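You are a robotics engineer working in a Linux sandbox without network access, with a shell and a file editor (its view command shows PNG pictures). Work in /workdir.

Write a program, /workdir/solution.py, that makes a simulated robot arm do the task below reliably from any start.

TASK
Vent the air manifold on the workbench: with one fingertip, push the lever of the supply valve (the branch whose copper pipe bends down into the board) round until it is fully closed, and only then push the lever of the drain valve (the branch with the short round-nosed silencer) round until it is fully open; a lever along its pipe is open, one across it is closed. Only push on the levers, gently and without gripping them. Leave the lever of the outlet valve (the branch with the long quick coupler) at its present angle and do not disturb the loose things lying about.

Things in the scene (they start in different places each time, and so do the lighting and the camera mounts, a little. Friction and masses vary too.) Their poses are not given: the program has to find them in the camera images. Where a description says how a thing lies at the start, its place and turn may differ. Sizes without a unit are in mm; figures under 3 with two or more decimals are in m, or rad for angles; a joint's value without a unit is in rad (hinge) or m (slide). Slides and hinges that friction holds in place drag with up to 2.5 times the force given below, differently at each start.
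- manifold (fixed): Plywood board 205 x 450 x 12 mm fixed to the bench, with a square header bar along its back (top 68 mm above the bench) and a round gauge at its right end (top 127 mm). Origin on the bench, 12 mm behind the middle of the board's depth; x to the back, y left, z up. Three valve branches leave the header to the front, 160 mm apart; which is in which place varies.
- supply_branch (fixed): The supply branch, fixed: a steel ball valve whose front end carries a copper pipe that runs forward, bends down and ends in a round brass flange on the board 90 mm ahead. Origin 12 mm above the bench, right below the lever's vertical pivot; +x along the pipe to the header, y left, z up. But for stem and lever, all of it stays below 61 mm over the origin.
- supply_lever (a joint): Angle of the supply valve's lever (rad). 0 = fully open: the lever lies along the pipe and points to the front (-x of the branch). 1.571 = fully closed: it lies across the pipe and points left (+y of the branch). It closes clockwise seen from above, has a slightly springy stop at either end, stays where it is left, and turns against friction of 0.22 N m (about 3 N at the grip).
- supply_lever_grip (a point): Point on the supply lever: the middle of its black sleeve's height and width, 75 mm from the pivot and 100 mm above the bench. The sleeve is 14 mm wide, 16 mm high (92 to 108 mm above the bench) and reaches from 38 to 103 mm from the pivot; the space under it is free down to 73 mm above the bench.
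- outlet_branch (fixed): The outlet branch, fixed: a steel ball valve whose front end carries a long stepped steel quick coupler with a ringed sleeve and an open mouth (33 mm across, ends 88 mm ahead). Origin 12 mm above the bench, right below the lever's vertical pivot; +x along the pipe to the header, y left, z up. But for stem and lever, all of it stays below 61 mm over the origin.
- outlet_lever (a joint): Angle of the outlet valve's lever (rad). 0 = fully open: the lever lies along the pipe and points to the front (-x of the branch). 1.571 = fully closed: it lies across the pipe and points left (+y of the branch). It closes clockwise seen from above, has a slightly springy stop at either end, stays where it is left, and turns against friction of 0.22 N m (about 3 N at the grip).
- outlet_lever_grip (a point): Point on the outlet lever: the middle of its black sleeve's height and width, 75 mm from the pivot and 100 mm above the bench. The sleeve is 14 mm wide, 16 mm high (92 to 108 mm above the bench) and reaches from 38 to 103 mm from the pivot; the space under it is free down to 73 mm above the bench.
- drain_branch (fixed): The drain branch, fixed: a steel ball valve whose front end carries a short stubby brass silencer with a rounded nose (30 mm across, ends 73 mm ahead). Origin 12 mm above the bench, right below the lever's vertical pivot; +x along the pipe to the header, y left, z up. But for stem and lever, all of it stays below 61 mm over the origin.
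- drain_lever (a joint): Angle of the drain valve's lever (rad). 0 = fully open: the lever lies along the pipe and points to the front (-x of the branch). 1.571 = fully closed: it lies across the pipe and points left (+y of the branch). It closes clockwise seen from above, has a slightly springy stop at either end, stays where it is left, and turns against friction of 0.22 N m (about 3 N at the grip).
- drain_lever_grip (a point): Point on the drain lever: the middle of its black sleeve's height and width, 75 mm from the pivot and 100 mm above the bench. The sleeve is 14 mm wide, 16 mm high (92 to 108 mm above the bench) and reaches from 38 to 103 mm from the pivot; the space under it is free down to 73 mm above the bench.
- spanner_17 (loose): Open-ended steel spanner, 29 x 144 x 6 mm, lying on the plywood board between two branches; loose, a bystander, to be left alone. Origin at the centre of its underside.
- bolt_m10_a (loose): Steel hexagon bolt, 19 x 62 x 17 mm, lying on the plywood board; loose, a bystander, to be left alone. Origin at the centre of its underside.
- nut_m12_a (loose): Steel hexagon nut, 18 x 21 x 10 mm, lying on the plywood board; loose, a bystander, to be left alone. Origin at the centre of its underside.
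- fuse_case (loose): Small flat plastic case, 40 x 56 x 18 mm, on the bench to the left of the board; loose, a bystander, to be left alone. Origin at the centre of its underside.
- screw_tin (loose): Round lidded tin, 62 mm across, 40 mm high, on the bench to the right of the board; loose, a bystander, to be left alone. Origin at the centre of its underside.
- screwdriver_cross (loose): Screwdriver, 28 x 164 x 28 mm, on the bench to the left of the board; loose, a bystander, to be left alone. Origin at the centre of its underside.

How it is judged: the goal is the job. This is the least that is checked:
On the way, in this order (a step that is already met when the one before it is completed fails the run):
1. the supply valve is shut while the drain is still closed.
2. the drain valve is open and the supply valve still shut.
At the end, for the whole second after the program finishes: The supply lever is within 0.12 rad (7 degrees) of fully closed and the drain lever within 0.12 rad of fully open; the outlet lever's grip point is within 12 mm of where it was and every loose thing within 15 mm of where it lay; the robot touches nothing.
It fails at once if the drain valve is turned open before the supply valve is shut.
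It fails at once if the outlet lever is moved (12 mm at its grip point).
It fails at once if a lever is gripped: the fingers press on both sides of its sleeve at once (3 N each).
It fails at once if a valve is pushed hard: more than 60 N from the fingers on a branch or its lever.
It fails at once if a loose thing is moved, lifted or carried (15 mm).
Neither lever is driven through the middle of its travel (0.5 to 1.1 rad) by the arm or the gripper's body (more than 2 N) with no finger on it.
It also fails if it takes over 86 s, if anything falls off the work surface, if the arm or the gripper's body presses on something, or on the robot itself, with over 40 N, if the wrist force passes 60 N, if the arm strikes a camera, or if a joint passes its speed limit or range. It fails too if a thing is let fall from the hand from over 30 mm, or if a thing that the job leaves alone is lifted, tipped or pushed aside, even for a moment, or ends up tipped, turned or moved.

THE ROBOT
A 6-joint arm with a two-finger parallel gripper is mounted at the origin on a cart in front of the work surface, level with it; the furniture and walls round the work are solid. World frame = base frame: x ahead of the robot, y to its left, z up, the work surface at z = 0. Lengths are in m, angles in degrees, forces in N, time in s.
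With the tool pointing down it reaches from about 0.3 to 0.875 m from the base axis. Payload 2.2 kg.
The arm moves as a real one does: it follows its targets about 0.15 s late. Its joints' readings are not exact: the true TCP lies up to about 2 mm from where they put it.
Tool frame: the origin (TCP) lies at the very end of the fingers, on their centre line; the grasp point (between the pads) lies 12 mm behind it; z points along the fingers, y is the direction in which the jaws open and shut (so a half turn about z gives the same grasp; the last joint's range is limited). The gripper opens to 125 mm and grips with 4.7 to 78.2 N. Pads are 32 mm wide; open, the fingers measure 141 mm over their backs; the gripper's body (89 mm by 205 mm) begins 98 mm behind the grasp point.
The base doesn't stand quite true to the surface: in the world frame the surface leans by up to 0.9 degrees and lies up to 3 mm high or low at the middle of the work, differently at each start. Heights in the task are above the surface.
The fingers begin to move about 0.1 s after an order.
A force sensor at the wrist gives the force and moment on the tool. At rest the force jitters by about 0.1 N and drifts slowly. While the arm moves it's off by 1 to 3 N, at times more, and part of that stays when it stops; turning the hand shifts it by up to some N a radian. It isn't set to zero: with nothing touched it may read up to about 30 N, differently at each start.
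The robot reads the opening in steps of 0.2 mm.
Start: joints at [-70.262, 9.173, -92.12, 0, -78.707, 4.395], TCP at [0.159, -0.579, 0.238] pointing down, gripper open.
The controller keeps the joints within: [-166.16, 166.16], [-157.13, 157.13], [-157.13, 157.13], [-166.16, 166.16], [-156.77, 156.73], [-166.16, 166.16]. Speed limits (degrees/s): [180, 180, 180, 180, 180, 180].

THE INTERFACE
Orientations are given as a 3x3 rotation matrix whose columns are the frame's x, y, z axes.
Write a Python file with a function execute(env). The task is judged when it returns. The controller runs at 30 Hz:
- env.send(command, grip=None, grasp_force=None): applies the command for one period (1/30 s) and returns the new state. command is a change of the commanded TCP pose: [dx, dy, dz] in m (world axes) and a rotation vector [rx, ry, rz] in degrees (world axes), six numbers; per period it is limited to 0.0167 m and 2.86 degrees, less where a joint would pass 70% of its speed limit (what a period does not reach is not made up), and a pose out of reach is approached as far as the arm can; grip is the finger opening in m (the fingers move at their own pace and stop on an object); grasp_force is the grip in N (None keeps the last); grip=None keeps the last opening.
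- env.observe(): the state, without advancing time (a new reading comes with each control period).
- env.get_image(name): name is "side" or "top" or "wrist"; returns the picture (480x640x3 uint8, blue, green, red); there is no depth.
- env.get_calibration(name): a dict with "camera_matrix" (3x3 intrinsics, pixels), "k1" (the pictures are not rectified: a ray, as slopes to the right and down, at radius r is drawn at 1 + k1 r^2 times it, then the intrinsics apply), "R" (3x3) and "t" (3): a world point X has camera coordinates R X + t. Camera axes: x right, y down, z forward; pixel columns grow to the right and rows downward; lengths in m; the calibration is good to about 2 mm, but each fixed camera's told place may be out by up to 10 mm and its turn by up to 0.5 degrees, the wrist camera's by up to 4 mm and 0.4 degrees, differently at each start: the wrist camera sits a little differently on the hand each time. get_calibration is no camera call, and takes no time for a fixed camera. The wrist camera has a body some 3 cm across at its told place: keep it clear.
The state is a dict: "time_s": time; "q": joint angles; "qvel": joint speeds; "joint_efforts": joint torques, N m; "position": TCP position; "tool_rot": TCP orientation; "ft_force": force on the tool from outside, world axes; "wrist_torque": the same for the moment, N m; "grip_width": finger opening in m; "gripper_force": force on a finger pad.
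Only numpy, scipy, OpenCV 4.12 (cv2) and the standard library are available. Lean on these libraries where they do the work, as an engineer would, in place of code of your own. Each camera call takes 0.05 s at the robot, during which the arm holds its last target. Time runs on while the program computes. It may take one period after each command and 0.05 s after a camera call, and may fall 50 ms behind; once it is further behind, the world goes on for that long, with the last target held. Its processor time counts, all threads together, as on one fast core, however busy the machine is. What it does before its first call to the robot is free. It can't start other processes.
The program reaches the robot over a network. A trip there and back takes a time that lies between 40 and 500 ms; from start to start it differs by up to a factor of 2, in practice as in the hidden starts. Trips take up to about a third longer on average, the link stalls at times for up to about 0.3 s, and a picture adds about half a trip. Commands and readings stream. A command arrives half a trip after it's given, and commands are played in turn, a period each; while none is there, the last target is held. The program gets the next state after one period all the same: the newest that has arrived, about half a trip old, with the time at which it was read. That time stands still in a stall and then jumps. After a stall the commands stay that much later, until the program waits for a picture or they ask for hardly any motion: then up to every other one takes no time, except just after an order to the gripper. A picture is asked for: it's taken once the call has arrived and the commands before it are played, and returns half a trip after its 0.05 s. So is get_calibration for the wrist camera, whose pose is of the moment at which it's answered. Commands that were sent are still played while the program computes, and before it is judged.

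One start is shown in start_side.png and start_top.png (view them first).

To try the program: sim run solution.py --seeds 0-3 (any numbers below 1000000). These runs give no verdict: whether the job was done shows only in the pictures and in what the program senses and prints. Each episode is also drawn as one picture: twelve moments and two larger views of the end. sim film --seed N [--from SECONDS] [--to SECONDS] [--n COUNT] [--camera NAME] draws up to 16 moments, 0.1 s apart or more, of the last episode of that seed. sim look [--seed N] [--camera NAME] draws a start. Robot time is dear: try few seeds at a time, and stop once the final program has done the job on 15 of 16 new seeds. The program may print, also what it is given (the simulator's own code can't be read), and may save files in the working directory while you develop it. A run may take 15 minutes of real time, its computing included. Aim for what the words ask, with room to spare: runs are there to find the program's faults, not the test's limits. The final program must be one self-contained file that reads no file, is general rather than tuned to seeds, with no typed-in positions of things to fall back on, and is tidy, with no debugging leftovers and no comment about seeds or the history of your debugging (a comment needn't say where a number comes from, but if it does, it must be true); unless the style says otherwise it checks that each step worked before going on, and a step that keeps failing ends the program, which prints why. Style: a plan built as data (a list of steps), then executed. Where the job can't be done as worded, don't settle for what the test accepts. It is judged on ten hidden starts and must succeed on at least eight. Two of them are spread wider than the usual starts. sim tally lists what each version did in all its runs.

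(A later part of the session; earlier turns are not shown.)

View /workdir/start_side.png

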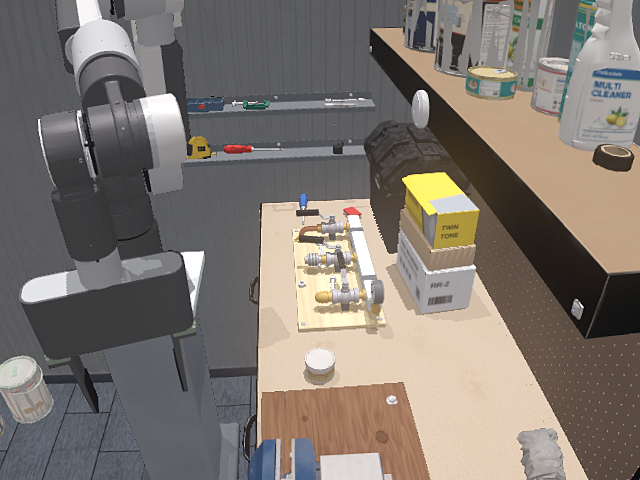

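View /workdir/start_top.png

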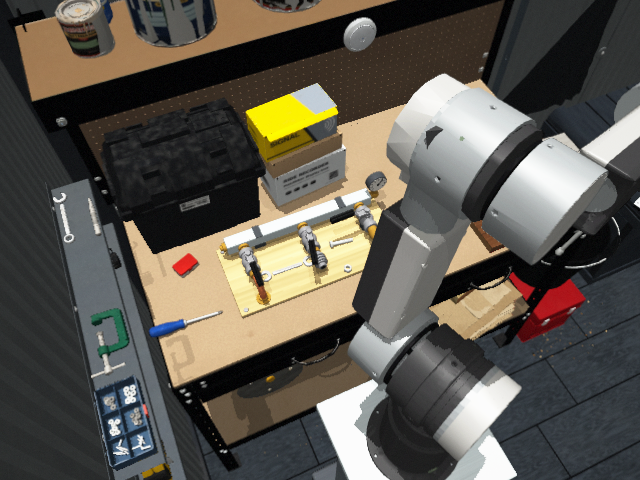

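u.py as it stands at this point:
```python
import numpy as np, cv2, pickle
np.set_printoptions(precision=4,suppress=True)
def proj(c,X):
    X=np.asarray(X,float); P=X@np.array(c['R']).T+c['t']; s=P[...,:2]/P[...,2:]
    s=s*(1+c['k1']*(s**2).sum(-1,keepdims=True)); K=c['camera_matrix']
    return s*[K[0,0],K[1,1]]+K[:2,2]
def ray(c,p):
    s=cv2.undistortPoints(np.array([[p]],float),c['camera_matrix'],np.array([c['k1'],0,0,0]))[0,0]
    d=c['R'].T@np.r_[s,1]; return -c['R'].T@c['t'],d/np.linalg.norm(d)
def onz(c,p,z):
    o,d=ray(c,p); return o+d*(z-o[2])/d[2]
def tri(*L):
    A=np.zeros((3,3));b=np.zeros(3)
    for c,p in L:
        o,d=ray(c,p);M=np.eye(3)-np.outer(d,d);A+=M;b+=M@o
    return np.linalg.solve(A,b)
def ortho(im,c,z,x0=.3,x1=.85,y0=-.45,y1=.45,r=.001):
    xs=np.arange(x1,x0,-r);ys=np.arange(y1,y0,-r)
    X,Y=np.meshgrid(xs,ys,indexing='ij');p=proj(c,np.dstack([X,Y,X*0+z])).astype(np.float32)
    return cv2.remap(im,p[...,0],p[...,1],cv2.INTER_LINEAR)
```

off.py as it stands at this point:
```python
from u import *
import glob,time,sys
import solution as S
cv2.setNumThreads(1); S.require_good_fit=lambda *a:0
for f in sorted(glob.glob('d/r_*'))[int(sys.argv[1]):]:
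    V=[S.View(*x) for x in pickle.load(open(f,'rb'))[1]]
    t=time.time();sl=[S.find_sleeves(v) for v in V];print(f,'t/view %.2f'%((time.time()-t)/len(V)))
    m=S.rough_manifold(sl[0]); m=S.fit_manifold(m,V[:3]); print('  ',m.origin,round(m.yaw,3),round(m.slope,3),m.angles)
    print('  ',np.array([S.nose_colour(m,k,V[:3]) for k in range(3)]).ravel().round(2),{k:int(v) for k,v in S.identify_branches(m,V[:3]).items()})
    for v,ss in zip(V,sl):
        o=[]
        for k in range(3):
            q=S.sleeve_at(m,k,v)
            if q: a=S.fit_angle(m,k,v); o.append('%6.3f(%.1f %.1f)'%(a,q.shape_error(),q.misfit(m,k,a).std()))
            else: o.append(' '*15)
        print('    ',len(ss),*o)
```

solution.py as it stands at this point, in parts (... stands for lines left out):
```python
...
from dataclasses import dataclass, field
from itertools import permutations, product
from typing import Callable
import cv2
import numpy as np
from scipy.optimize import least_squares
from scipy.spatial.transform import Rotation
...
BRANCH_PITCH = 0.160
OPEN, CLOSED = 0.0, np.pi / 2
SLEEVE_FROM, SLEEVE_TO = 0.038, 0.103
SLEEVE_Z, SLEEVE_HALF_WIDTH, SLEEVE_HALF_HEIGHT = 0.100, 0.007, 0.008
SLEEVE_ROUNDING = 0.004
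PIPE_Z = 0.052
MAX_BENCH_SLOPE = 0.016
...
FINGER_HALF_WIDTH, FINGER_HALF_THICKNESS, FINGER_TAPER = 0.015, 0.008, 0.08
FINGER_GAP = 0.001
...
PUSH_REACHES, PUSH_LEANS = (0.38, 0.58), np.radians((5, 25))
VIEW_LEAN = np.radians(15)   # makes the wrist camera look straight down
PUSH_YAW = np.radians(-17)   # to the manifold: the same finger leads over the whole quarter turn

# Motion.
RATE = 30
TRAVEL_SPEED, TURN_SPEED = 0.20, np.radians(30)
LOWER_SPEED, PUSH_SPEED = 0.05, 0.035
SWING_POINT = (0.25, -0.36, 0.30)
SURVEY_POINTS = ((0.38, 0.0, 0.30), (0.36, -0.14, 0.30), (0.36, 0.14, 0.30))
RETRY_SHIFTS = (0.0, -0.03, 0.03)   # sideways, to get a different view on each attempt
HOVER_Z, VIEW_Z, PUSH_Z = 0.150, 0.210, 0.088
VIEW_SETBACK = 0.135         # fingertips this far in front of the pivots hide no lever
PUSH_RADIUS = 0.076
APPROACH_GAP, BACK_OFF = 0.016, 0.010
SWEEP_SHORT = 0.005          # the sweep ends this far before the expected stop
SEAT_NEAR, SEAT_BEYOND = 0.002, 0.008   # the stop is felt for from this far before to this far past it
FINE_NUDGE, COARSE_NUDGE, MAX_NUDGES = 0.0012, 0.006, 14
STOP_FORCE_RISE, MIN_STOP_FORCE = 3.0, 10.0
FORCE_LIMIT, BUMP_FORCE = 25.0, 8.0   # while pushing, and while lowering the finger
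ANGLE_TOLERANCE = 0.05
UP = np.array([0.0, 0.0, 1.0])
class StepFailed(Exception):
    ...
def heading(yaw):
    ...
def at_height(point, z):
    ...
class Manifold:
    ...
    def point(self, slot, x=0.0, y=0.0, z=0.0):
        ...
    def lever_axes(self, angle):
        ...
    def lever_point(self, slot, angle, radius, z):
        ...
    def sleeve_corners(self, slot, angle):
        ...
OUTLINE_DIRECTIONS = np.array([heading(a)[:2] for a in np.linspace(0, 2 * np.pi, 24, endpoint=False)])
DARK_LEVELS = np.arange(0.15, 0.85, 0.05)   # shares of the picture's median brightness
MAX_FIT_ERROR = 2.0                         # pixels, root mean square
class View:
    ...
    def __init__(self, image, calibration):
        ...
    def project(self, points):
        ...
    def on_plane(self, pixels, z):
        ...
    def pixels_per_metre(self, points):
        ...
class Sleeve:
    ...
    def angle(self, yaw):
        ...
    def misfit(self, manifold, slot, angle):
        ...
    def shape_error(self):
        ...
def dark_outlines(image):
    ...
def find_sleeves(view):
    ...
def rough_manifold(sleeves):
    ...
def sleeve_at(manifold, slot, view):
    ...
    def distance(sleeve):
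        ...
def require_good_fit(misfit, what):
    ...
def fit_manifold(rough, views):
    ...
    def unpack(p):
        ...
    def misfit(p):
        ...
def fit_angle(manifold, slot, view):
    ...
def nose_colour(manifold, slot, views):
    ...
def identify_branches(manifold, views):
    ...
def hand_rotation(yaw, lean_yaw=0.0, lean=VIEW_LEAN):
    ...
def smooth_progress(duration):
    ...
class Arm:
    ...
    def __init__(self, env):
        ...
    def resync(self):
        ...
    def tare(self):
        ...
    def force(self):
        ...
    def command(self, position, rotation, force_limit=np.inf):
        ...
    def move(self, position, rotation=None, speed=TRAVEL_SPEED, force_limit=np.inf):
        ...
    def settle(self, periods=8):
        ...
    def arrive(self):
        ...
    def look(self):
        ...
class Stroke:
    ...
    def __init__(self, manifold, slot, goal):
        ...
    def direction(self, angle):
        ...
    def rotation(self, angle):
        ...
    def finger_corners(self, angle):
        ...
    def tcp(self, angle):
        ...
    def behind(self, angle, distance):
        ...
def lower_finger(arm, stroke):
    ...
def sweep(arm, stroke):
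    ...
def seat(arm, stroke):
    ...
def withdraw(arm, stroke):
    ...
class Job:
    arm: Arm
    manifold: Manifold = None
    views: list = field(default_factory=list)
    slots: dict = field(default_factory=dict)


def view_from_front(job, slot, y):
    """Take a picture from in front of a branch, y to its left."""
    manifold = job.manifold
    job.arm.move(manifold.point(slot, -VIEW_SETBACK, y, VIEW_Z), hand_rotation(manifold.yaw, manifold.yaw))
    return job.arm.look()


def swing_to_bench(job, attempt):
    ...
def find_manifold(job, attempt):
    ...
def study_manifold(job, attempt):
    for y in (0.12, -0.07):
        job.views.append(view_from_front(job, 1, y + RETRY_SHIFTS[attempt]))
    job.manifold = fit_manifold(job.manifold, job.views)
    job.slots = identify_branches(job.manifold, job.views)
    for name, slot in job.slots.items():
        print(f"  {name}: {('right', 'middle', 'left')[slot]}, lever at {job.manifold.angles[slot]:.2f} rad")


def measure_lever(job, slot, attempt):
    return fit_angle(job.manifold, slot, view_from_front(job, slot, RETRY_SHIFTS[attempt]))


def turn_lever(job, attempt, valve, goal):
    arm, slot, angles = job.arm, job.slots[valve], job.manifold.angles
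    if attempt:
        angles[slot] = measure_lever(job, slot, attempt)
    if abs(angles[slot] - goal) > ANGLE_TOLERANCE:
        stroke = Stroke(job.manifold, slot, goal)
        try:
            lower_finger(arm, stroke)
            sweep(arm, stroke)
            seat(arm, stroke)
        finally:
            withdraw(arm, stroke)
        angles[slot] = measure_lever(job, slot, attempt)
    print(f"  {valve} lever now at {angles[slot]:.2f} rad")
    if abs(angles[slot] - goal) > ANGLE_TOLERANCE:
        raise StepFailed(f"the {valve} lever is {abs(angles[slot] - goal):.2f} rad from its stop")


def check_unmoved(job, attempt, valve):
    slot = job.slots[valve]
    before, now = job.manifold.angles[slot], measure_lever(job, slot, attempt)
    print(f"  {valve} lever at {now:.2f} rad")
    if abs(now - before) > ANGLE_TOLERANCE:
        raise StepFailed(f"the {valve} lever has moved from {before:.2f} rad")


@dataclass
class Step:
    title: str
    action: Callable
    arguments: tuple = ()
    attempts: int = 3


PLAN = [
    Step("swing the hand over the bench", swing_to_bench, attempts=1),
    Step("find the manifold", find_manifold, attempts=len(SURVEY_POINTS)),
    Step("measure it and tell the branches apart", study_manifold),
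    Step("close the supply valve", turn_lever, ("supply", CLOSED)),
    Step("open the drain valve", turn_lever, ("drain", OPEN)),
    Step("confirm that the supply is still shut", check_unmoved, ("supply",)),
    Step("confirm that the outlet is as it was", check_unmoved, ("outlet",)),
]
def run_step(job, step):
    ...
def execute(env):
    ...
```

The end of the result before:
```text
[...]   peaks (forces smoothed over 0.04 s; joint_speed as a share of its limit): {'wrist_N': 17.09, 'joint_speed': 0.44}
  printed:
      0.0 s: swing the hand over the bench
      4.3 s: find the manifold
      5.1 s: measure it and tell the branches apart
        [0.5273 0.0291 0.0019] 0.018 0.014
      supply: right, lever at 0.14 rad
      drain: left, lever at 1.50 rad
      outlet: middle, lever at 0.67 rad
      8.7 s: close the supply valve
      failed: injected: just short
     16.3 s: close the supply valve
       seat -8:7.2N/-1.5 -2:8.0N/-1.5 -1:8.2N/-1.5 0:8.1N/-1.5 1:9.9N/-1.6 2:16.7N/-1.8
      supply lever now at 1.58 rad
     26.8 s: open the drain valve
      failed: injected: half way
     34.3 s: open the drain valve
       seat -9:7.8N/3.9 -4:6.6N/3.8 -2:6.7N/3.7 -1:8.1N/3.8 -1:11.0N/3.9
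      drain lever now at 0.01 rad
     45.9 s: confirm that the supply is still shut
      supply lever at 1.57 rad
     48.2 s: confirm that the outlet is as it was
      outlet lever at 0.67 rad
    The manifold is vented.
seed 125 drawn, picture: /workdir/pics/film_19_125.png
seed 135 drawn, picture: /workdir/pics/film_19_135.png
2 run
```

```bash
cd /workdir; sim run solution.py --seeds 2000-2007 | grep -Ev '^ +[0-9.]+ s:|printed'
```

```text
seed 2000: ran (39.06 s, 0.11 s of it while the program computed)
  peaks (forces smoothed over 0.04 s; joint_speed as a share of its limit): {'wrist_N': 16.2, 'joint_speed': 0.44}
      supply: middle, lever at 0.04 rad
      drain: right, lever at 1.51 rad
      outlet: left, lever at 0.83 rad
      supply lever now at 1.57 rad
      failed: the lever is not to be seen
      failed: the lever is not to be seen
      drain lever now at -0.01 rad
      supply lever at 1.57 rad
      outlet lever at 0.82 rad
    The manifold is vented.
seed 2001: ran (40.97 s, 0.12 s of it while the program computed)
  peaks (forces smoothed over 0.04 s; joint_speed as a share of its limit): {'wrist_N': 12.46, 'joint_speed': 0.51}
      supply: right, lever at 0.11 rad
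      drain: middle, lever at 1.54 rad
      outlet: left, lever at 1.25 rad
      supply lever now at 1.56 rad
      drain lever now at 0.00 rad
      supply lever at 1.56 rad
      outlet lever at 1.25 rad
    The manifold is vented.
seed 2002: ran (37.88 s, 0.2 s of it while the program computed)
  peaks (forces smoothed over 0.04 s; joint_speed as a share of its limit): {'wrist_N': 11.77, 'joint_speed': 0.39}
      supply: left, lever at 0.10 rad
      drain: middle, lever at 1.52 rad
      outlet: right, lever at 1.42 rad
      supply lever now at 1.56 rad
      drain lever now at 0.01 rad
      supply lever at 1.56 rad
      outlet lever at 1.42 rad
    The manifold is vented.
seed 2003: ran (41.22 s, 0.09 s of it while the program computed)
  peaks (forces smoothed over 0.04 s; joint_speed as a share of its limit): {'wrist_N': 13.95, 'joint_speed': 0.42}
      supply: left, lever at 0.07 rad
      drain: right, lever at 1.56 rad
      outlet: middle, lever at 0.13 rad
      supply lever now at 1.57 rad
      drain lever now at 0.00 rad
      supply lever at 1.57 rad
      outlet lever at 0.13 rad
    The manifold is vented.
seed 2004: ran (41.22 s, 0.17 s of it while the program computed)
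  peaks (forces smoothed over 0.04 s; joint_speed as a share of its limit): {'wrist_N': 13.98, 'joint_speed': 0.49}
      supply: right, lever at 0.06 rad
      drain: left, lever at 1.52 rad
      outlet: middle, lever at 1.33 rad
      supply lever now at 1.55 rad
      drain lever now at 0.00 rad
      supply lever at 1.55 rad
      outlet lever at 1.32 rad
    The manifold is vented.
seed 2005: ran (36.11 s, 0.07 s of it while the program computed)
  peaks (forces smoothed over 0.04 s; joint_speed as a share of its limit): {'wrist_N': 14.49, 'joint_speed': 0.48}
      supply: right, lever at 0.02 rad
      drain: left, lever at 1.51 rad
      outlet: middle, lever at 0.96 rad
      supply lever now at 1.57 rad
      drain lever now at 0.01 rad
      supply lever at 1.57 rad
      outlet lever at 0.96 rad
    The manifold is vented.
seed 2006: ran (43.45 s, 0.05 s of it while the program computed)
  peaks (forces smoothed over 0.04 s; joint_speed as a share of its limit): {'wrist_N': 16.6, 'joint_speed': 0.4}
      supply: left, lever at 0.14 rad
      drain: right, lever at 1.50 rad
      outlet: middle, lever at 1.43 rad
      supply lever now at 1.58 rad
      drain lever now at -0.00 rad
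      supply lever at 1.58 rad
      outlet lever at 1.44 rad
    The manifold is vented.
seed 2007: ran (40.63 s, 0.07 s of it while the program computed)
  peaks (forces smoothed over 0.04 s; joint_speed as a share of its limit): {'wrist_N': 18.33, 'joint_speed': 0.46}
      supply: left, lever at 0.05 rad
      drain: right, lever at 1.47 rad
      outlet: middle, lever at 0.48 rad
      supply lever now at 1.58 rad
      drain lever now at -0.00 rad
      supply lever at 1.57 rad
      outlet lever at 0.48 rad
    The manifold is vented.
seed 2000 drawn, picture: /workdir/pics/film_27_2000.png
seed 2001 drawn, picture: /workdir/pics/film_27_2001.png
seed 2002 drawn, picture: /workdir/pics/film_27_2002.png
seed 2003 drawn, picture: /workdir/pics/film_27_2003.png
seed 2004 drawn, picture: /workdir/pics/film_27_2004.png
seed 2005 drawn, picture: /workdir/pics/film_27_2005.png
seed 2006 drawn, picture: /workdir/pics/film_27_2006.png
seed 2007 drawn, picture: /workdir/pics/film_27_2007.png
8 run
```

```bash
cd /workdir; cat solution.py wrap.py > dev.py; sim run dev.py --seeds 2000 | grep -E 'fail|vent'; python3 -c "
from u import *
import glob, solution as S
L,V=pickle.load(open(sorted(glob.glob('d/r_*'))[-1],'rb'))
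I=[]
for k in (4,5,6):
    v=S.View(*V[k]);im=v.image.copy()
    for c in S.dark_outlines(v.image): cv2.polylines(im,[c],True,(0,0,255),1)
    I.append(np.vstack([v.image[60:330,170:470],im[60:330,170:470]]))
cv2.imwrite('m.png',cv2.resize(np.hstack(I),None,fx=2,fy=2))"
```

View /workdir/m.png

```text
      failed: the lever is not to be seen
      failed: the lever is not to be seen
    The manifold is vented.
```

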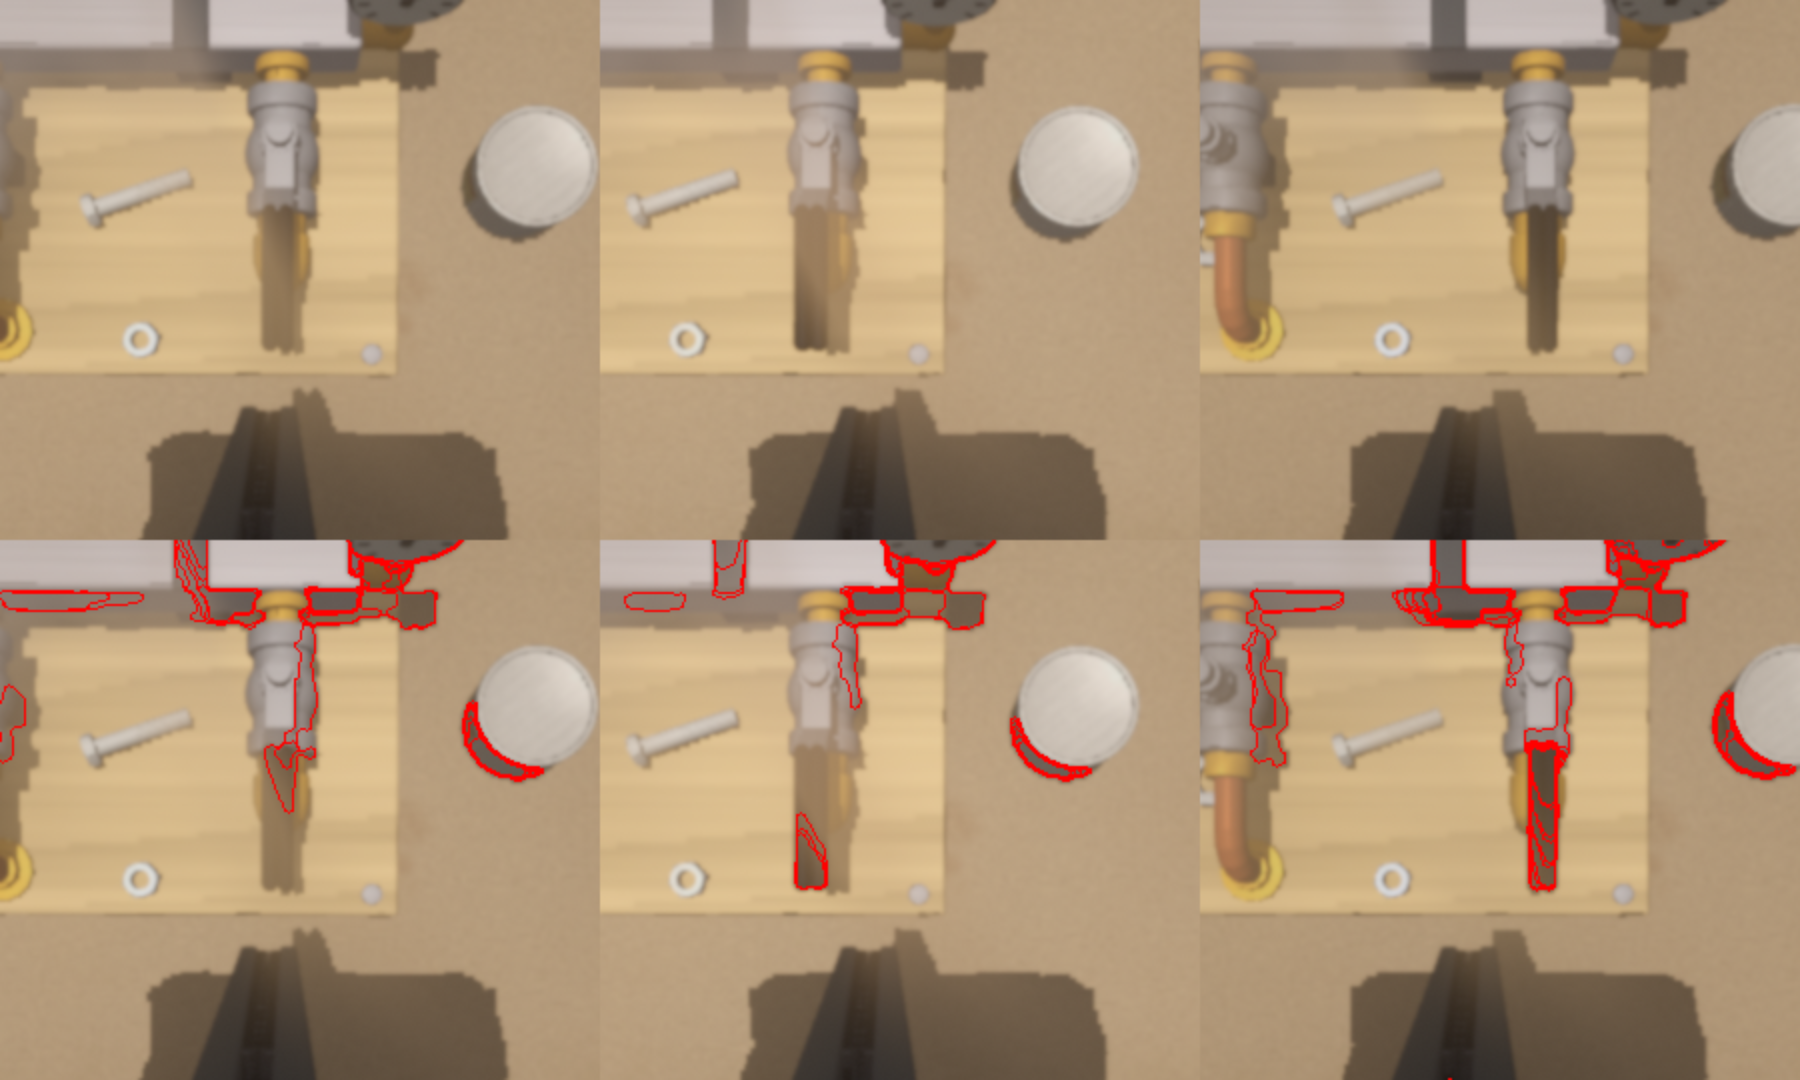

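```bash
cd /workdir; python3 -c "
from u import *
import glob, solution as S
L,V=pickle.load(open(sorted(glob.glob('d/r_*'))[-1],'rb'))
I=[v[0][:400] for v in V[:9]]
cv2.imwrite('m.png',np.vstack([np.hstack(I[i:i+3]) for i in (0,3,6)]))"
```

View /workdir/m.png

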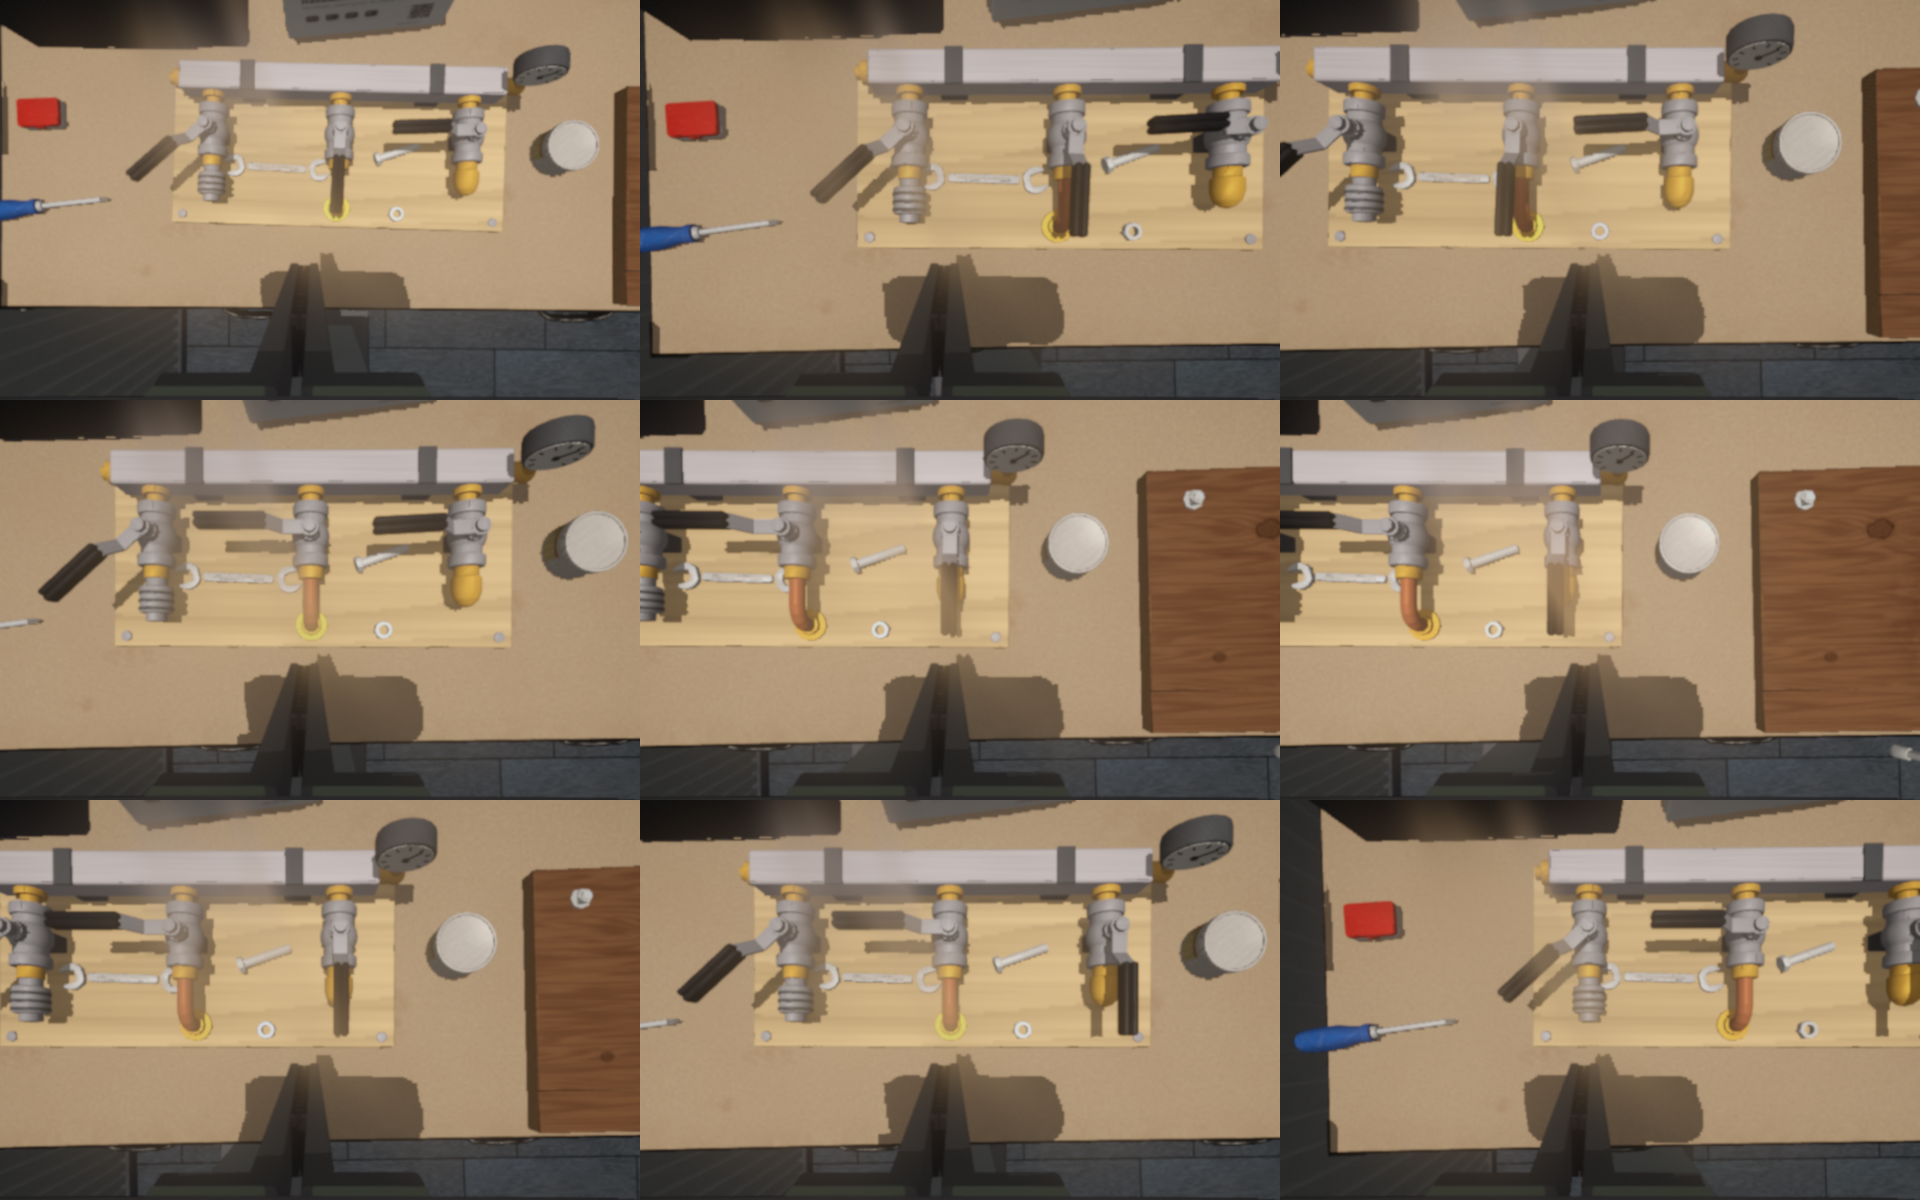

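```bash
cd /workdir; python3 - <<'E'
s=open('solution.py').read()
a=s.index("SURVEY_POINTS = "); b=s.index("HOVER_Z, VIEW_Z")
s=s[:a]+'''# Viewpoints in the order tried. They lie well apart, as haze can wash out part of a picture.
SURVEY_POINTS = ((0.38, 0.0, 0.30), (0.36, -0.14, 0.30), (0.36, 0.14, 0.30),
                 (0.41, 0.22, 0.26), (0.41, -0.24, 0.26))
STUDY_SHIFTS = ((0.12, -0.07), (0.04, -0.15), (-0.23, 0.16))   # to the left of the middle branch
LEVER_SHIFTS = (0.0, -0.10, 0.10, -0.16, 0.16, -0.05)          # to the left of the lever's branch
SHIFT_RANGE = (-0.27, 0.17)                                    # from the middle branch; shelves lie further left
'''+s[b:]
s=s.replace("    for y in (0.12, -0.07):\n        job.views.append(view_from_front(job, 1, y + RETRY_SHIFTS[attempt]))","    for y in STUDY_SHIFTS[attempt]:\n        job.views.append(view_from_front(job, y))")
s=s.replace('''def view_from_front(job, slot, y):
    """Take a picture from in front of a branch, y to its left."""''','''def view_from_front(job, y):
    """Take a picture from in front of the manifold, y to the left of its middle."""''').replace("manifold.point(slot, -VIEW_SETBACK, y, VIEW_Z)","manifold.point(1, -VIEW_SETBACK, y, VIEW_Z)")
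a=s.index("def measure_lever"); b=s.index("def turn_lever")
s=s[:a]+'''def measure_lever(job, slot):
    """A lever's angle, from the first viewpoint that shows it clearly."""
    for y in (slot - 1) * BRANCH_PITCH + np.array(LEVER_SHIFTS):
        if SHIFT_RANGE[0] < y < SHIFT_RANGE[1]:
            try:
                return fit_angle(job.manifold, slot, view_from_front(job, y))
            except StepFailed as reason:
                print(f"  unclear picture: {reason}")
    raise StepFailed("no viewpoint shows the lever clearly")


'''+s[b:]
s=s.replace("measure_lever(job, slot, attempt)","measure_lever(job, slot)")
s=s.replace("study_manifold),","study_manifold, attempts=len(STUDY_SHIFTS)),")
s=s.replace('("supply",)),','("supply",), attempts=2),').replace('("outlet",)),','("outlet",), attempts=2),')
open('solution.py','w').write(s)
E
grep -n RETRY solution.py; python3 off.py -1; sim run solution.py --seeds 2000 | grep -v printed
```

```text
d/r_1799221587809.pkl t/view 0.07
   [ 0.5408 -0.0346  0.0063] -0.026 -0.015 [1.507  0.0441 0.8284]
   [40.3   0.64 24.92  0.53 18.18  0.11] {'supply': 1, 'drain': 0, 'outlet': 2}
     5  1.506(0.3 0.8)  0.033(0.5 0.7)  0.824(0.2 0.3)
     3  1.509(0.8 0.6)  0.054(0.3 0.5)  0.831(0.3 0.6)
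     2  1.506(0.3 0.4)  0.041(0.3 0.3)                
     3  1.510(0.4 0.5)  1.571(0.4 0.8)  0.831(0.3 0.3)
     1                  1.569(1.0 1.6)                
     0                                                
     2 -0.010(0.9 1.4)  1.585(0.8 1.8)                
     3  0.004(0.4 0.5)  1.572(0.3 0.7)  0.826(0.4 0.4)
     2                  1.559(0.4 0.5)  0.824(0.5 1.5)
seed 2000: ran (39.93 s, 0.24 s of it while the program computed)
  peaks (forces smoothed over 0.04 s; joint_speed as a share of its limit): {'wrist_N': 16.28, 'joint_speed': 0.44}
      0.0 s: swing the hand over the bench
      4.3 s: find the manifold
      5.1 s: measure it and tell the branches apart
      supply: middle, lever at 0.04 rad
      drain: right, lever at 1.51 rad
      outlet: left, lever at 0.83 rad
      8.6 s: close the supply valve
      supply lever now at 1.57 rad
     20.8 s: open the drain valve
      unclear picture: the lever is not to be seen
      unclear picture: the lever is not to be seen
      drain lever now at 0.01 rad
     35.1 s: confirm that the supply is still shut
      supply lever at 1.56 rad
     36.5 s: confirm that the outlet is as it was
      outlet lever at 0.83 rad
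    The manifold is vented.
seed 2000 drawn, picture: /workdir/pics/film_29_2000.png
1 run
```

```bash
cd /workdir; sim run solution.py --seeds 3000-3007 | grep -Ev '^ +[0-9.]+ s:|printed|drawn'
```

```text
seed 3000: ran (39.66 s, 0.23 s of it while the program computed)
  peaks (forces smoothed over 0.04 s; joint_speed as a share of its limit): {'wrist_N': 12.41, 'joint_speed': 0.39}
      supply: left, lever at 0.12 rad
      drain: middle, lever at 1.57 rad
      outlet: right, lever at 0.27 rad
      supply lever now at 1.58 rad
      drain lever now at 0.00 rad
      supply lever at 1.57 rad
      outlet lever at 0.25 rad
    The manifold is vented.
seed 3001: ran (37.76 s, 0.16 s of it while the program computed)
  peaks (forces smoothed over 0.04 s; joint_speed as a share of its limit): {'wrist_N': 12.11, 'joint_speed': 0.35}
      supply: left, lever at 0.14 rad
      drain: middle, lever at 1.51 rad
      outlet: right, lever at 1.20 rad
      supply lever now at 1.57 rad
      drain lever now at -0.00 rad
      supply lever at 1.57 rad
      outlet lever at 1.21 rad
    The manifold is vented.
seed 3002: ran (40.6 s, 0.08 s of it while the program computed)
  peaks (forces smoothed over 0.04 s; joint_speed as a share of its limit): {'wrist_N': 14.67, 'joint_speed': 0.43}
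      supply: right, lever at 0.10 rad
      drain: left, lever at 1.55 rad
      outlet: middle, lever at 0.21 rad
      supply lever now at 1.58 rad
      drain lever now at -0.00 rad
      supply lever at 1.57 rad
      outlet lever at 0.20 rad
    The manifold is vented.
seed 3003: ran (38.35 s, 0.13 s of it while the program computed)
  peaks (forces smoothed over 0.04 s; joint_speed as a share of its limit): {'wrist_N': 11.21, 'joint_speed': 0.36}
      supply: middle, lever at 0.15 rad
      drain: left, lever at 1.52 rad
      outlet: right, lever at 1.21 rad
      supply lever now at 1.58 rad
      drain lever now at 0.02 rad
      supply lever at 1.58 rad
      outlet lever at 1.21 rad
    The manifold is vented.
seed 3004: ran (38.61 s)
  peaks (forces smoothed over 0.04 s; joint_speed as a share of its limit): {'wrist_N': 15.69, 'joint_speed': 0.47}
      supply: right, lever at 0.11 rad
      drain: middle, lever at 1.51 rad
      outlet: left, lever at 0.69 rad
      supply lever now at 1.56 rad
      drain lever now at 0.00 rad
      supply lever at 1.57 rad
      outlet lever at 0.68 rad
    The manifold is vented.
seed 3005: ran (39.43 s, 0.06 s of it while the program computed)
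  peaks (forces smoothed over 0.04 s; joint_speed as a share of its limit): {'wrist_N': 15.08, 'joint_speed': 0.36}
      supply: middle, lever at -0.00 rad
      drain: left, lever at 1.55 rad
      outlet: right, lever at 0.16 rad
      supply lever now at 1.58 rad
      drain lever now at -0.01 rad
      supply lever at 1.58 rad
      outlet lever at 0.14 rad
    The manifold is vented.
seed 3006: ran (35.99 s, 0.07 s of it while the program computed)
  peaks (forces smoothed over 0.04 s; joint_speed as a share of its limit): {'wrist_N': 14.67, 'joint_speed': 0.45}
      supply: middle, lever at 0.02 rad
      drain: right, lever at 1.52 rad
      outlet: left, lever at 0.14 rad
      supply lever now at 1.57 rad
      drain lever now at -0.00 rad
      supply lever at 1.58 rad
      outlet lever at 0.14 rad
    The manifold is vented.
seed 3007: ran (37.95 s, 0.26 s of it while the program computed)
  peaks (forces smoothed over 0.04 s; joint_speed as a share of its limit): {'wrist_N': 11.67, 'joint_speed': 0.43}
      supply: left, lever at 0.08 rad
      drain: right, lever at 1.55 rad
      outlet: middle, lever at 0.87 rad
      supply lever now at 1.58 rad
      drain lever now at 0.00 rad
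      supply lever at 1.58 rad
      outlet lever at 0.87 rad
    The manifold is vented.
8 run
```

```bash
cd /workdir; sim run solution.py --seeds 3008-3015 | grep -Ev '^ +[0-9.]+ s:|printed|drawn'; python3 -c "
import cv2,glob,numpy as np
I=[]
for s in range(3000,3016):
    im=cv2.imread(glob.glob(f'pics/film_*_{s}.png')[0]); w=im[-450:,:600][:270].copy(); w=cv2.resize(w,(500,225)); t=cv2.resize(im[-450:,600:][130:340,90:440],(500,300))
    cv2.putText(w,str(s),(4,20),0,.7,(0,255,0),2); I.append(np.vstack([w,t]))
for k in (0,1): cv2.imwrite(f'e{k}.png',np.vstack([np.hstack(I[8*k+i:8*k+i+4]) for i in (0,4)]))"; sim tally
```

View /workdir/e0.png

View /workdir/e1.png

```text
seed 3008: ran (37.23 s, 0.15 s of it while the program computed)
  peaks (forces smoothed over 0.04 s; joint_speed as a share of its limit): {'wrist_N': 17.59, 'joint_speed': 0.47}
      supply: middle, lever at 0.04 rad
      drain: right, lever at 1.54 rad
      outlet: left, lever at 0.13 rad
      supply lever now at 1.57 rad
      drain lever now at 0.00 rad
      supply lever at 1.57 rad
      outlet lever at 0.13 rad
    The manifold is vented.
seed 3009: ran (39.22 s, 0.12 s of it while the program computed)
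  peaks (forces smoothed over 0.04 s; joint_speed as a share of its limit): {'wrist_N': 14.43, 'joint_speed': 0.43}
      supply: middle, lever at 0.01 rad
      drain: right, lever at 1.53 rad
      outlet: left, lever at 1.04 rad
      supply lever now at 1.57 rad
      drain lever now at -0.00 rad
      supply lever at 1.57 rad
      outlet lever at 1.02 rad
    The manifold is vented.
seed 3010: ran (39.46 s, 0.07 s of it while the program computed)
  peaks (forces smoothed over 0.04 s; joint_speed as a share of its limit): {'wrist_N': 14.64, 'joint_speed': 0.37}
      supply: middle, lever at 0.09 rad
      drain: left, lever at 1.51 rad
      outlet: right, lever at 1.21 rad
      supply lever now at 1.57 rad
      drain lever now at 0.02 rad
      supply lever at 1.57 rad
      outlet lever at 1.20 rad
    The manifold is vented.
seed 3011: ran (40.77 s, 0.08 s of it while the program computed)
  peaks (forces smoothed over 0.04 s; joint_speed as a share of its limit): {'wrist_N': 18.74, 'joint_speed': 0.36}
      failed: no row of three levers among the 3 sleeves seen
      supply: middle, lever at 0.02 rad
      drain: left, lever at 1.51 rad
      outlet: right, lever at 1.19 rad
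      supply lever now at 1.58 rad
      drain lever now at 0.01 rad
      supply lever at 1.56 rad
      outlet lever at 1.19 rad
    The manifold is vented.
seed 3012: ran (38.23 s)
  peaks (forces smoothed over 0.04 s; joint_speed as a share of its limit): {'wrist_N': 13.6, 'joint_speed': 0.42}
      supply: right, lever at 0.07 rad
      drain: left, lever at 1.54 rad
      outlet: middle, lever at 0.66 rad
      supply lever now at 1.56 rad
      drain lever now at 0.02 rad
      supply lever at 1.56 rad
      outlet lever at 0.65 rad
    The manifold is vented.
seed 3013: ran (40.69 s)
  peaks (forces smoothed over 0.04 s; joint_speed as a share of its limit): {'wrist_N': 11.63, 'joint_speed': 0.43}
      supply: right, lever at 0.10 rad
      drain: left, lever at 1.56 rad
      outlet: middle, lever at 1.09 rad
      supply lever now at 1.57 rad
      drain lever now at 0.01 rad
      supply lever at 1.56 rad
      outlet lever at 1.09 rad
    The manifold is vented.
seed 3014: ran (39.8 s, 0.08 s of it while the program computed)
  peaks (forces smoothed over 0.04 s; joint_speed as a share of its limit): {'wrist_N': 12.03, 'joint_speed': 0.43}
      supply: middle, lever at 0.00 rad
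      drain: left, lever at 1.53 rad
      outlet: right, lever at 1.44 rad
      supply lever now at 1.56 rad
      drain lever now at 0.00 rad
      supply lever at 1.55 rad
      outlet lever at 1.44 rad
    The manifold is vented.
seed 3015: ran (36.53 s, 0.14 s of it while the program computed)
  peaks (forces smoothed over 0.04 s; joint_speed as a share of its limit): {'wrist_N': 12.76, 'joint_speed': 0.43}
      supply: middle, lever at 0.12 rad
      drain: right, lever at 1.53 rad
      outlet: left, lever at 0.15 rad
      supply lever now at 1.57 rad
      drain lever now at 0.00 rad
      supply lever at 1.57 rad
      outlet lever at 0.15 rad
    The manifold is vented.
8 run
version 1, probe.py: 1 runs, on seeds 0; peak wrist force 1 N, highest fall 0 mm, largest shift of a thing to be left alone 0 mm
version 2, probe.py: 1 runs, on seeds 0; peak wrist force 1 N, highest fall 0 mm, largest shift of a thing to be left alone 0 mm
version 3, dev.py: 1 runs, on seeds 0; peak wrist force 14 N, highest fall 0 mm, largest shift of a thing to be left alone 0 mm
version 4, dev.py: 4 runs, on seeds 1-4; peak wrist force 18 N, highest fall 0 mm, largest shift of a thing to be left alone 0 mm
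version 5, dev.py: 5 runs, on seeds 1,5-8; peak wrist force 15 N, highest fall 0 mm, largest shift of a thing to be left alone 0 mm
version 6, dev.py: 5 runs, on seeds 111-112,125,135-136; peak wrist force 20 N, highest fall 0 mm, largest shift of a thing to be left alone 0 mm
version 7, dev.py: 2 runs, on seeds 125,135; peak wrist force 17 N, highest fall 0 mm, largest shift of a thing to be left alone 0 mm
version 8, solution.py: 8 runs, on seeds 2000-2007; peak wrist force 18 N, highest fall 0 mm, largest shift of a thing to be left alone 0 mm
version 9, dev.py: 1 runs, on seeds 2000; peak wrist force 16 N, highest fall 0 mm, largest shift of a thing to be left alone 0 mm
version 10, solution.py as it stands: 17 runs, on seeds 2000,3000-3015; peak wrist force 19 N, highest fall 0 mm, largest shift of a thing to be left alone 0 mm
```

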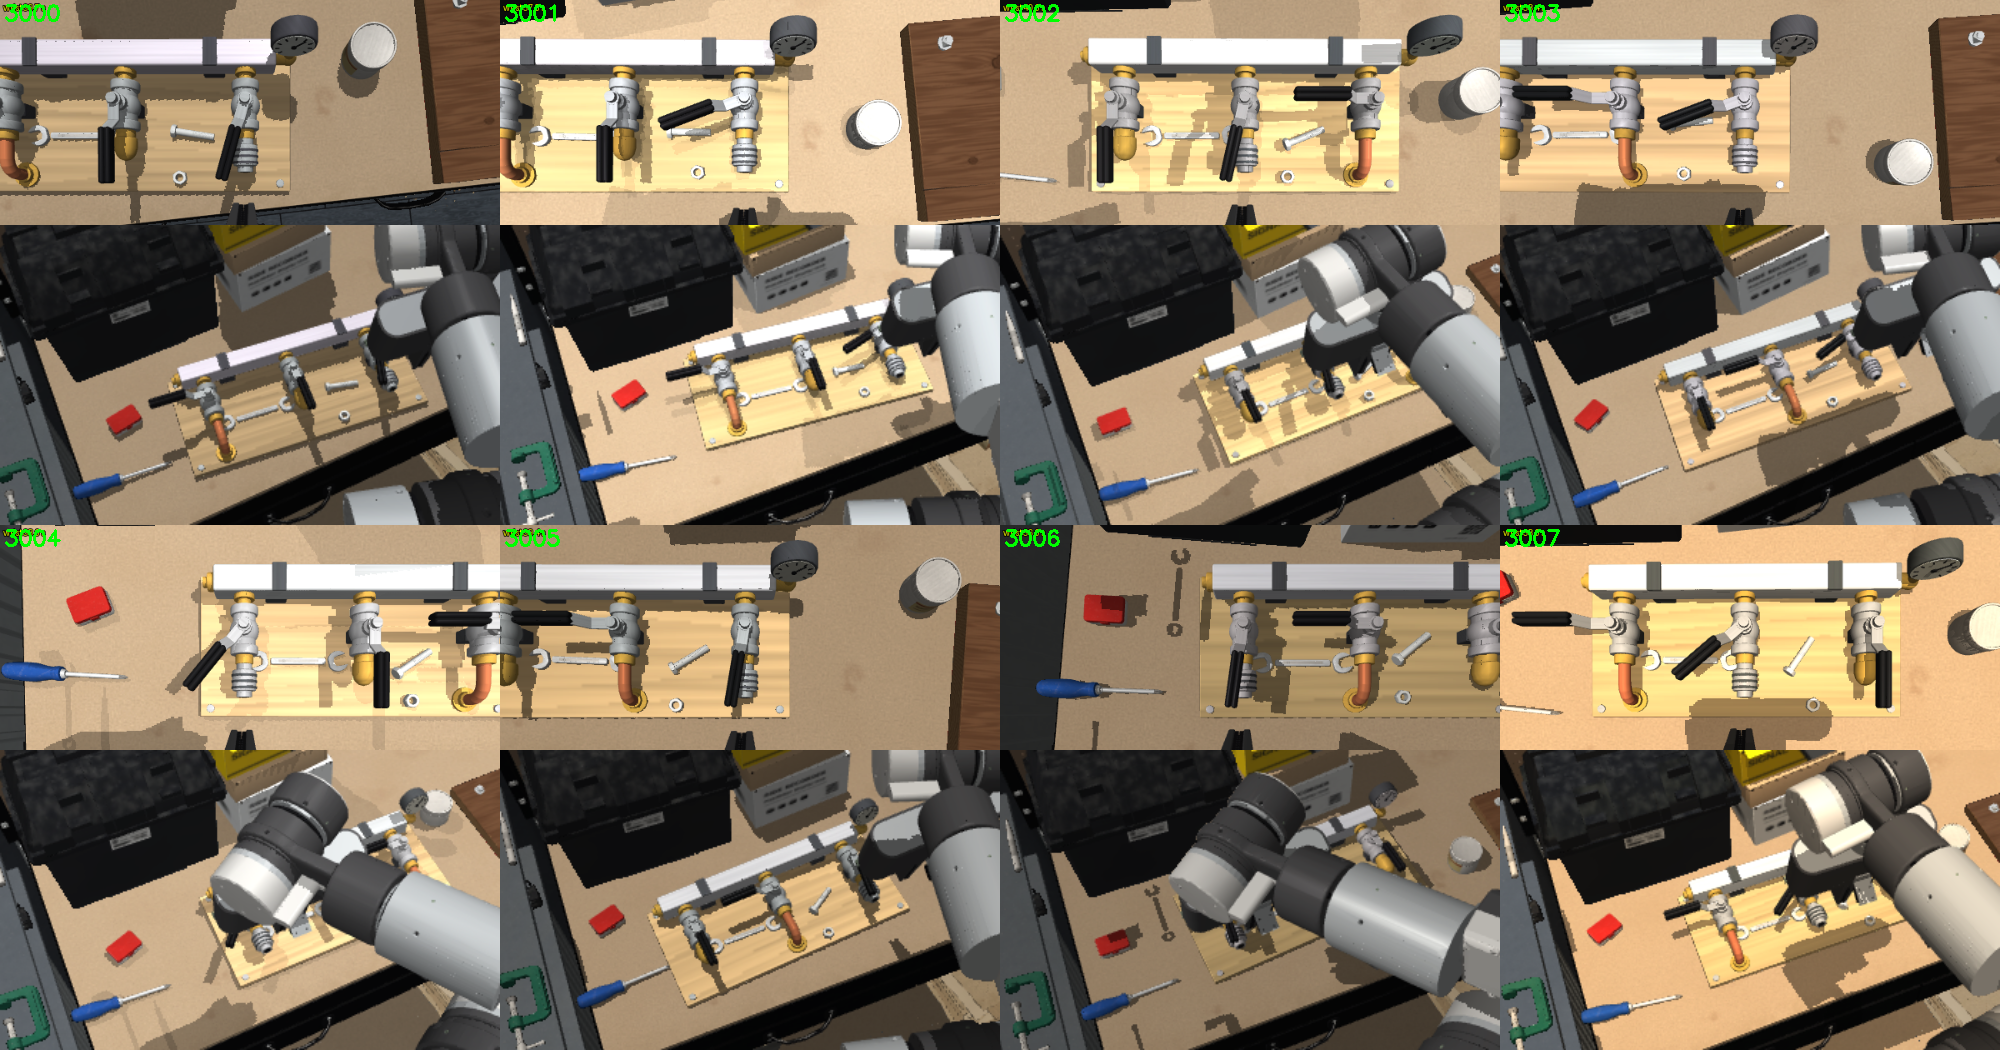

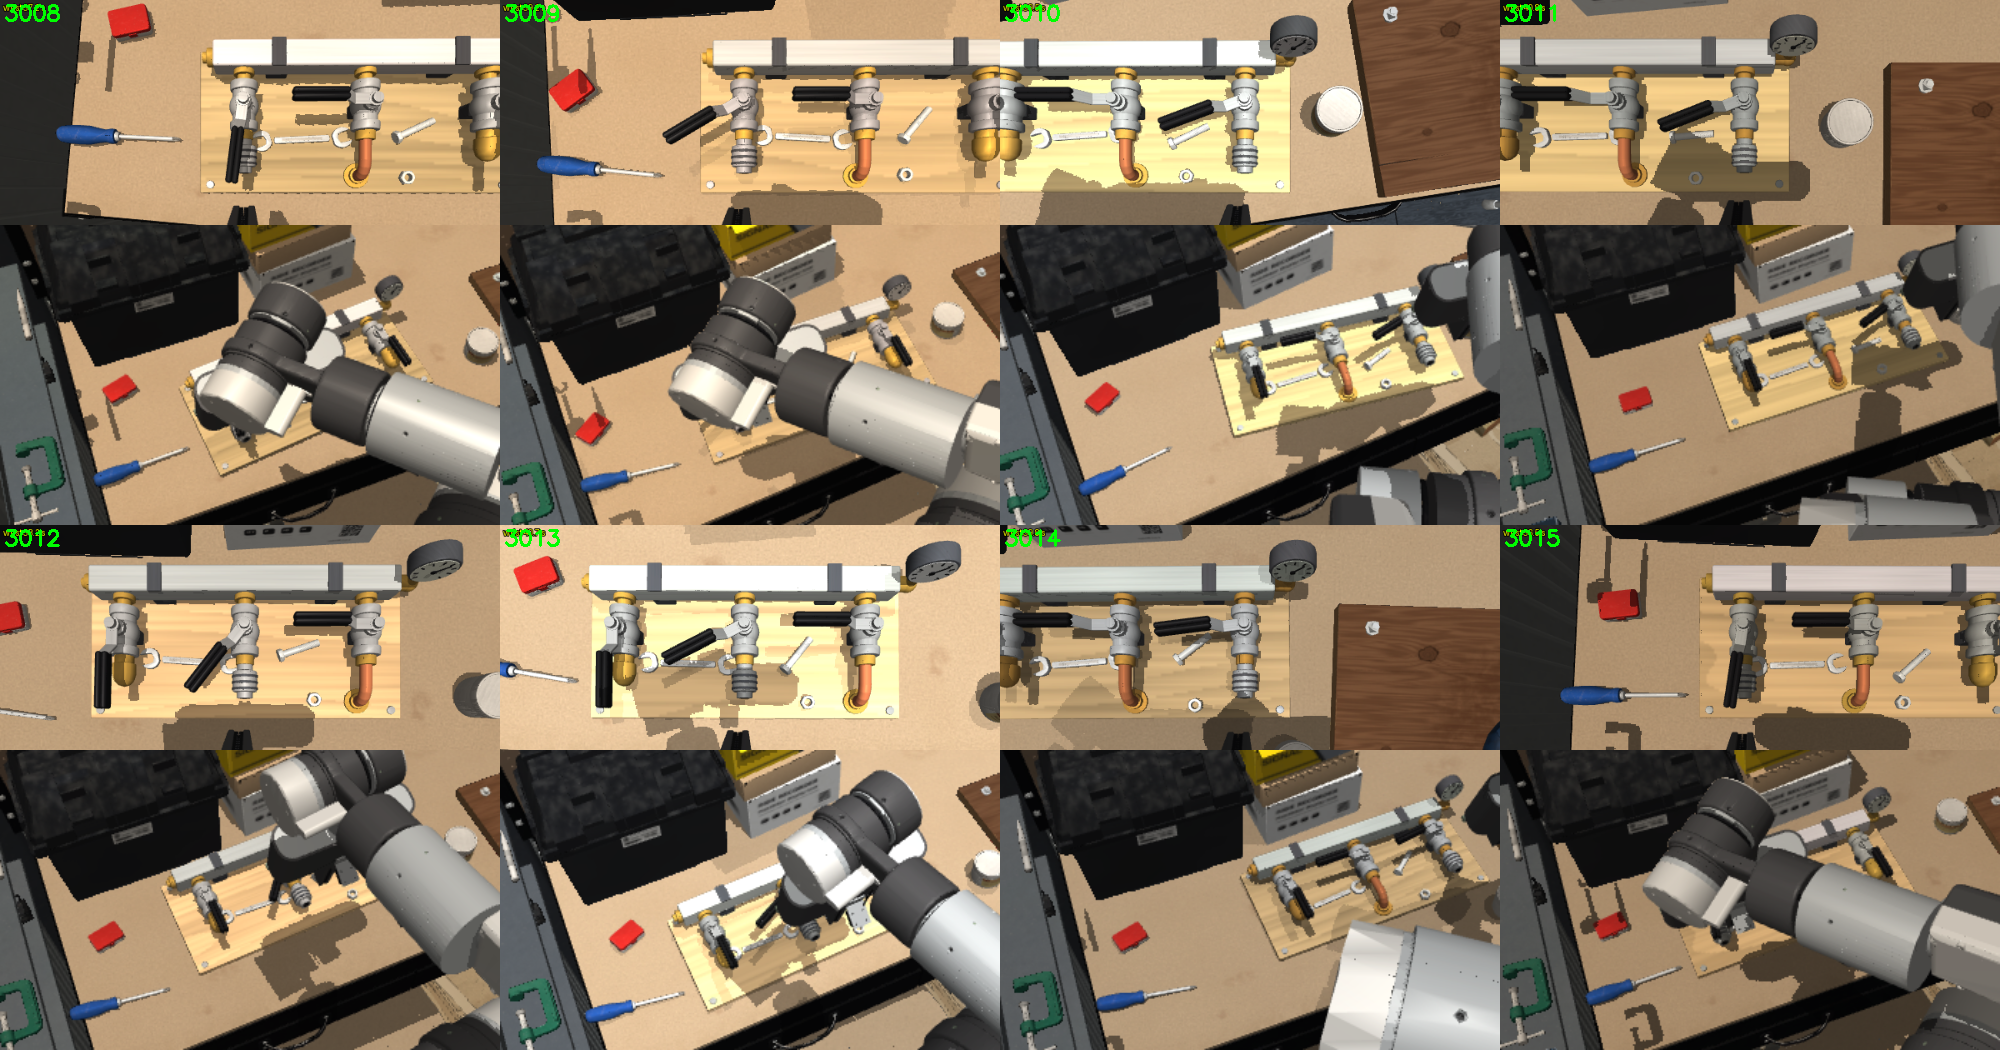

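```bash
cd /workdir; rm -rf d lk __pycache__ dev.py inj.py wrap.py off.py pl.py probe.py sp.py u.py v.py m.png m2.png e0.png e1.png; ls; grep -nE 'open\(|pickle|seed' solution.py; sim tally | tail -1
```

```text
pics
solution.py
start_side.png
start_top.png
version 10, solution.py as it stands: 17 runs, on seeds 2000,3000-3015; peak wrist force 19 N, highest fall 0 mm, largest shift of a thing to be left alone 0 mm
```

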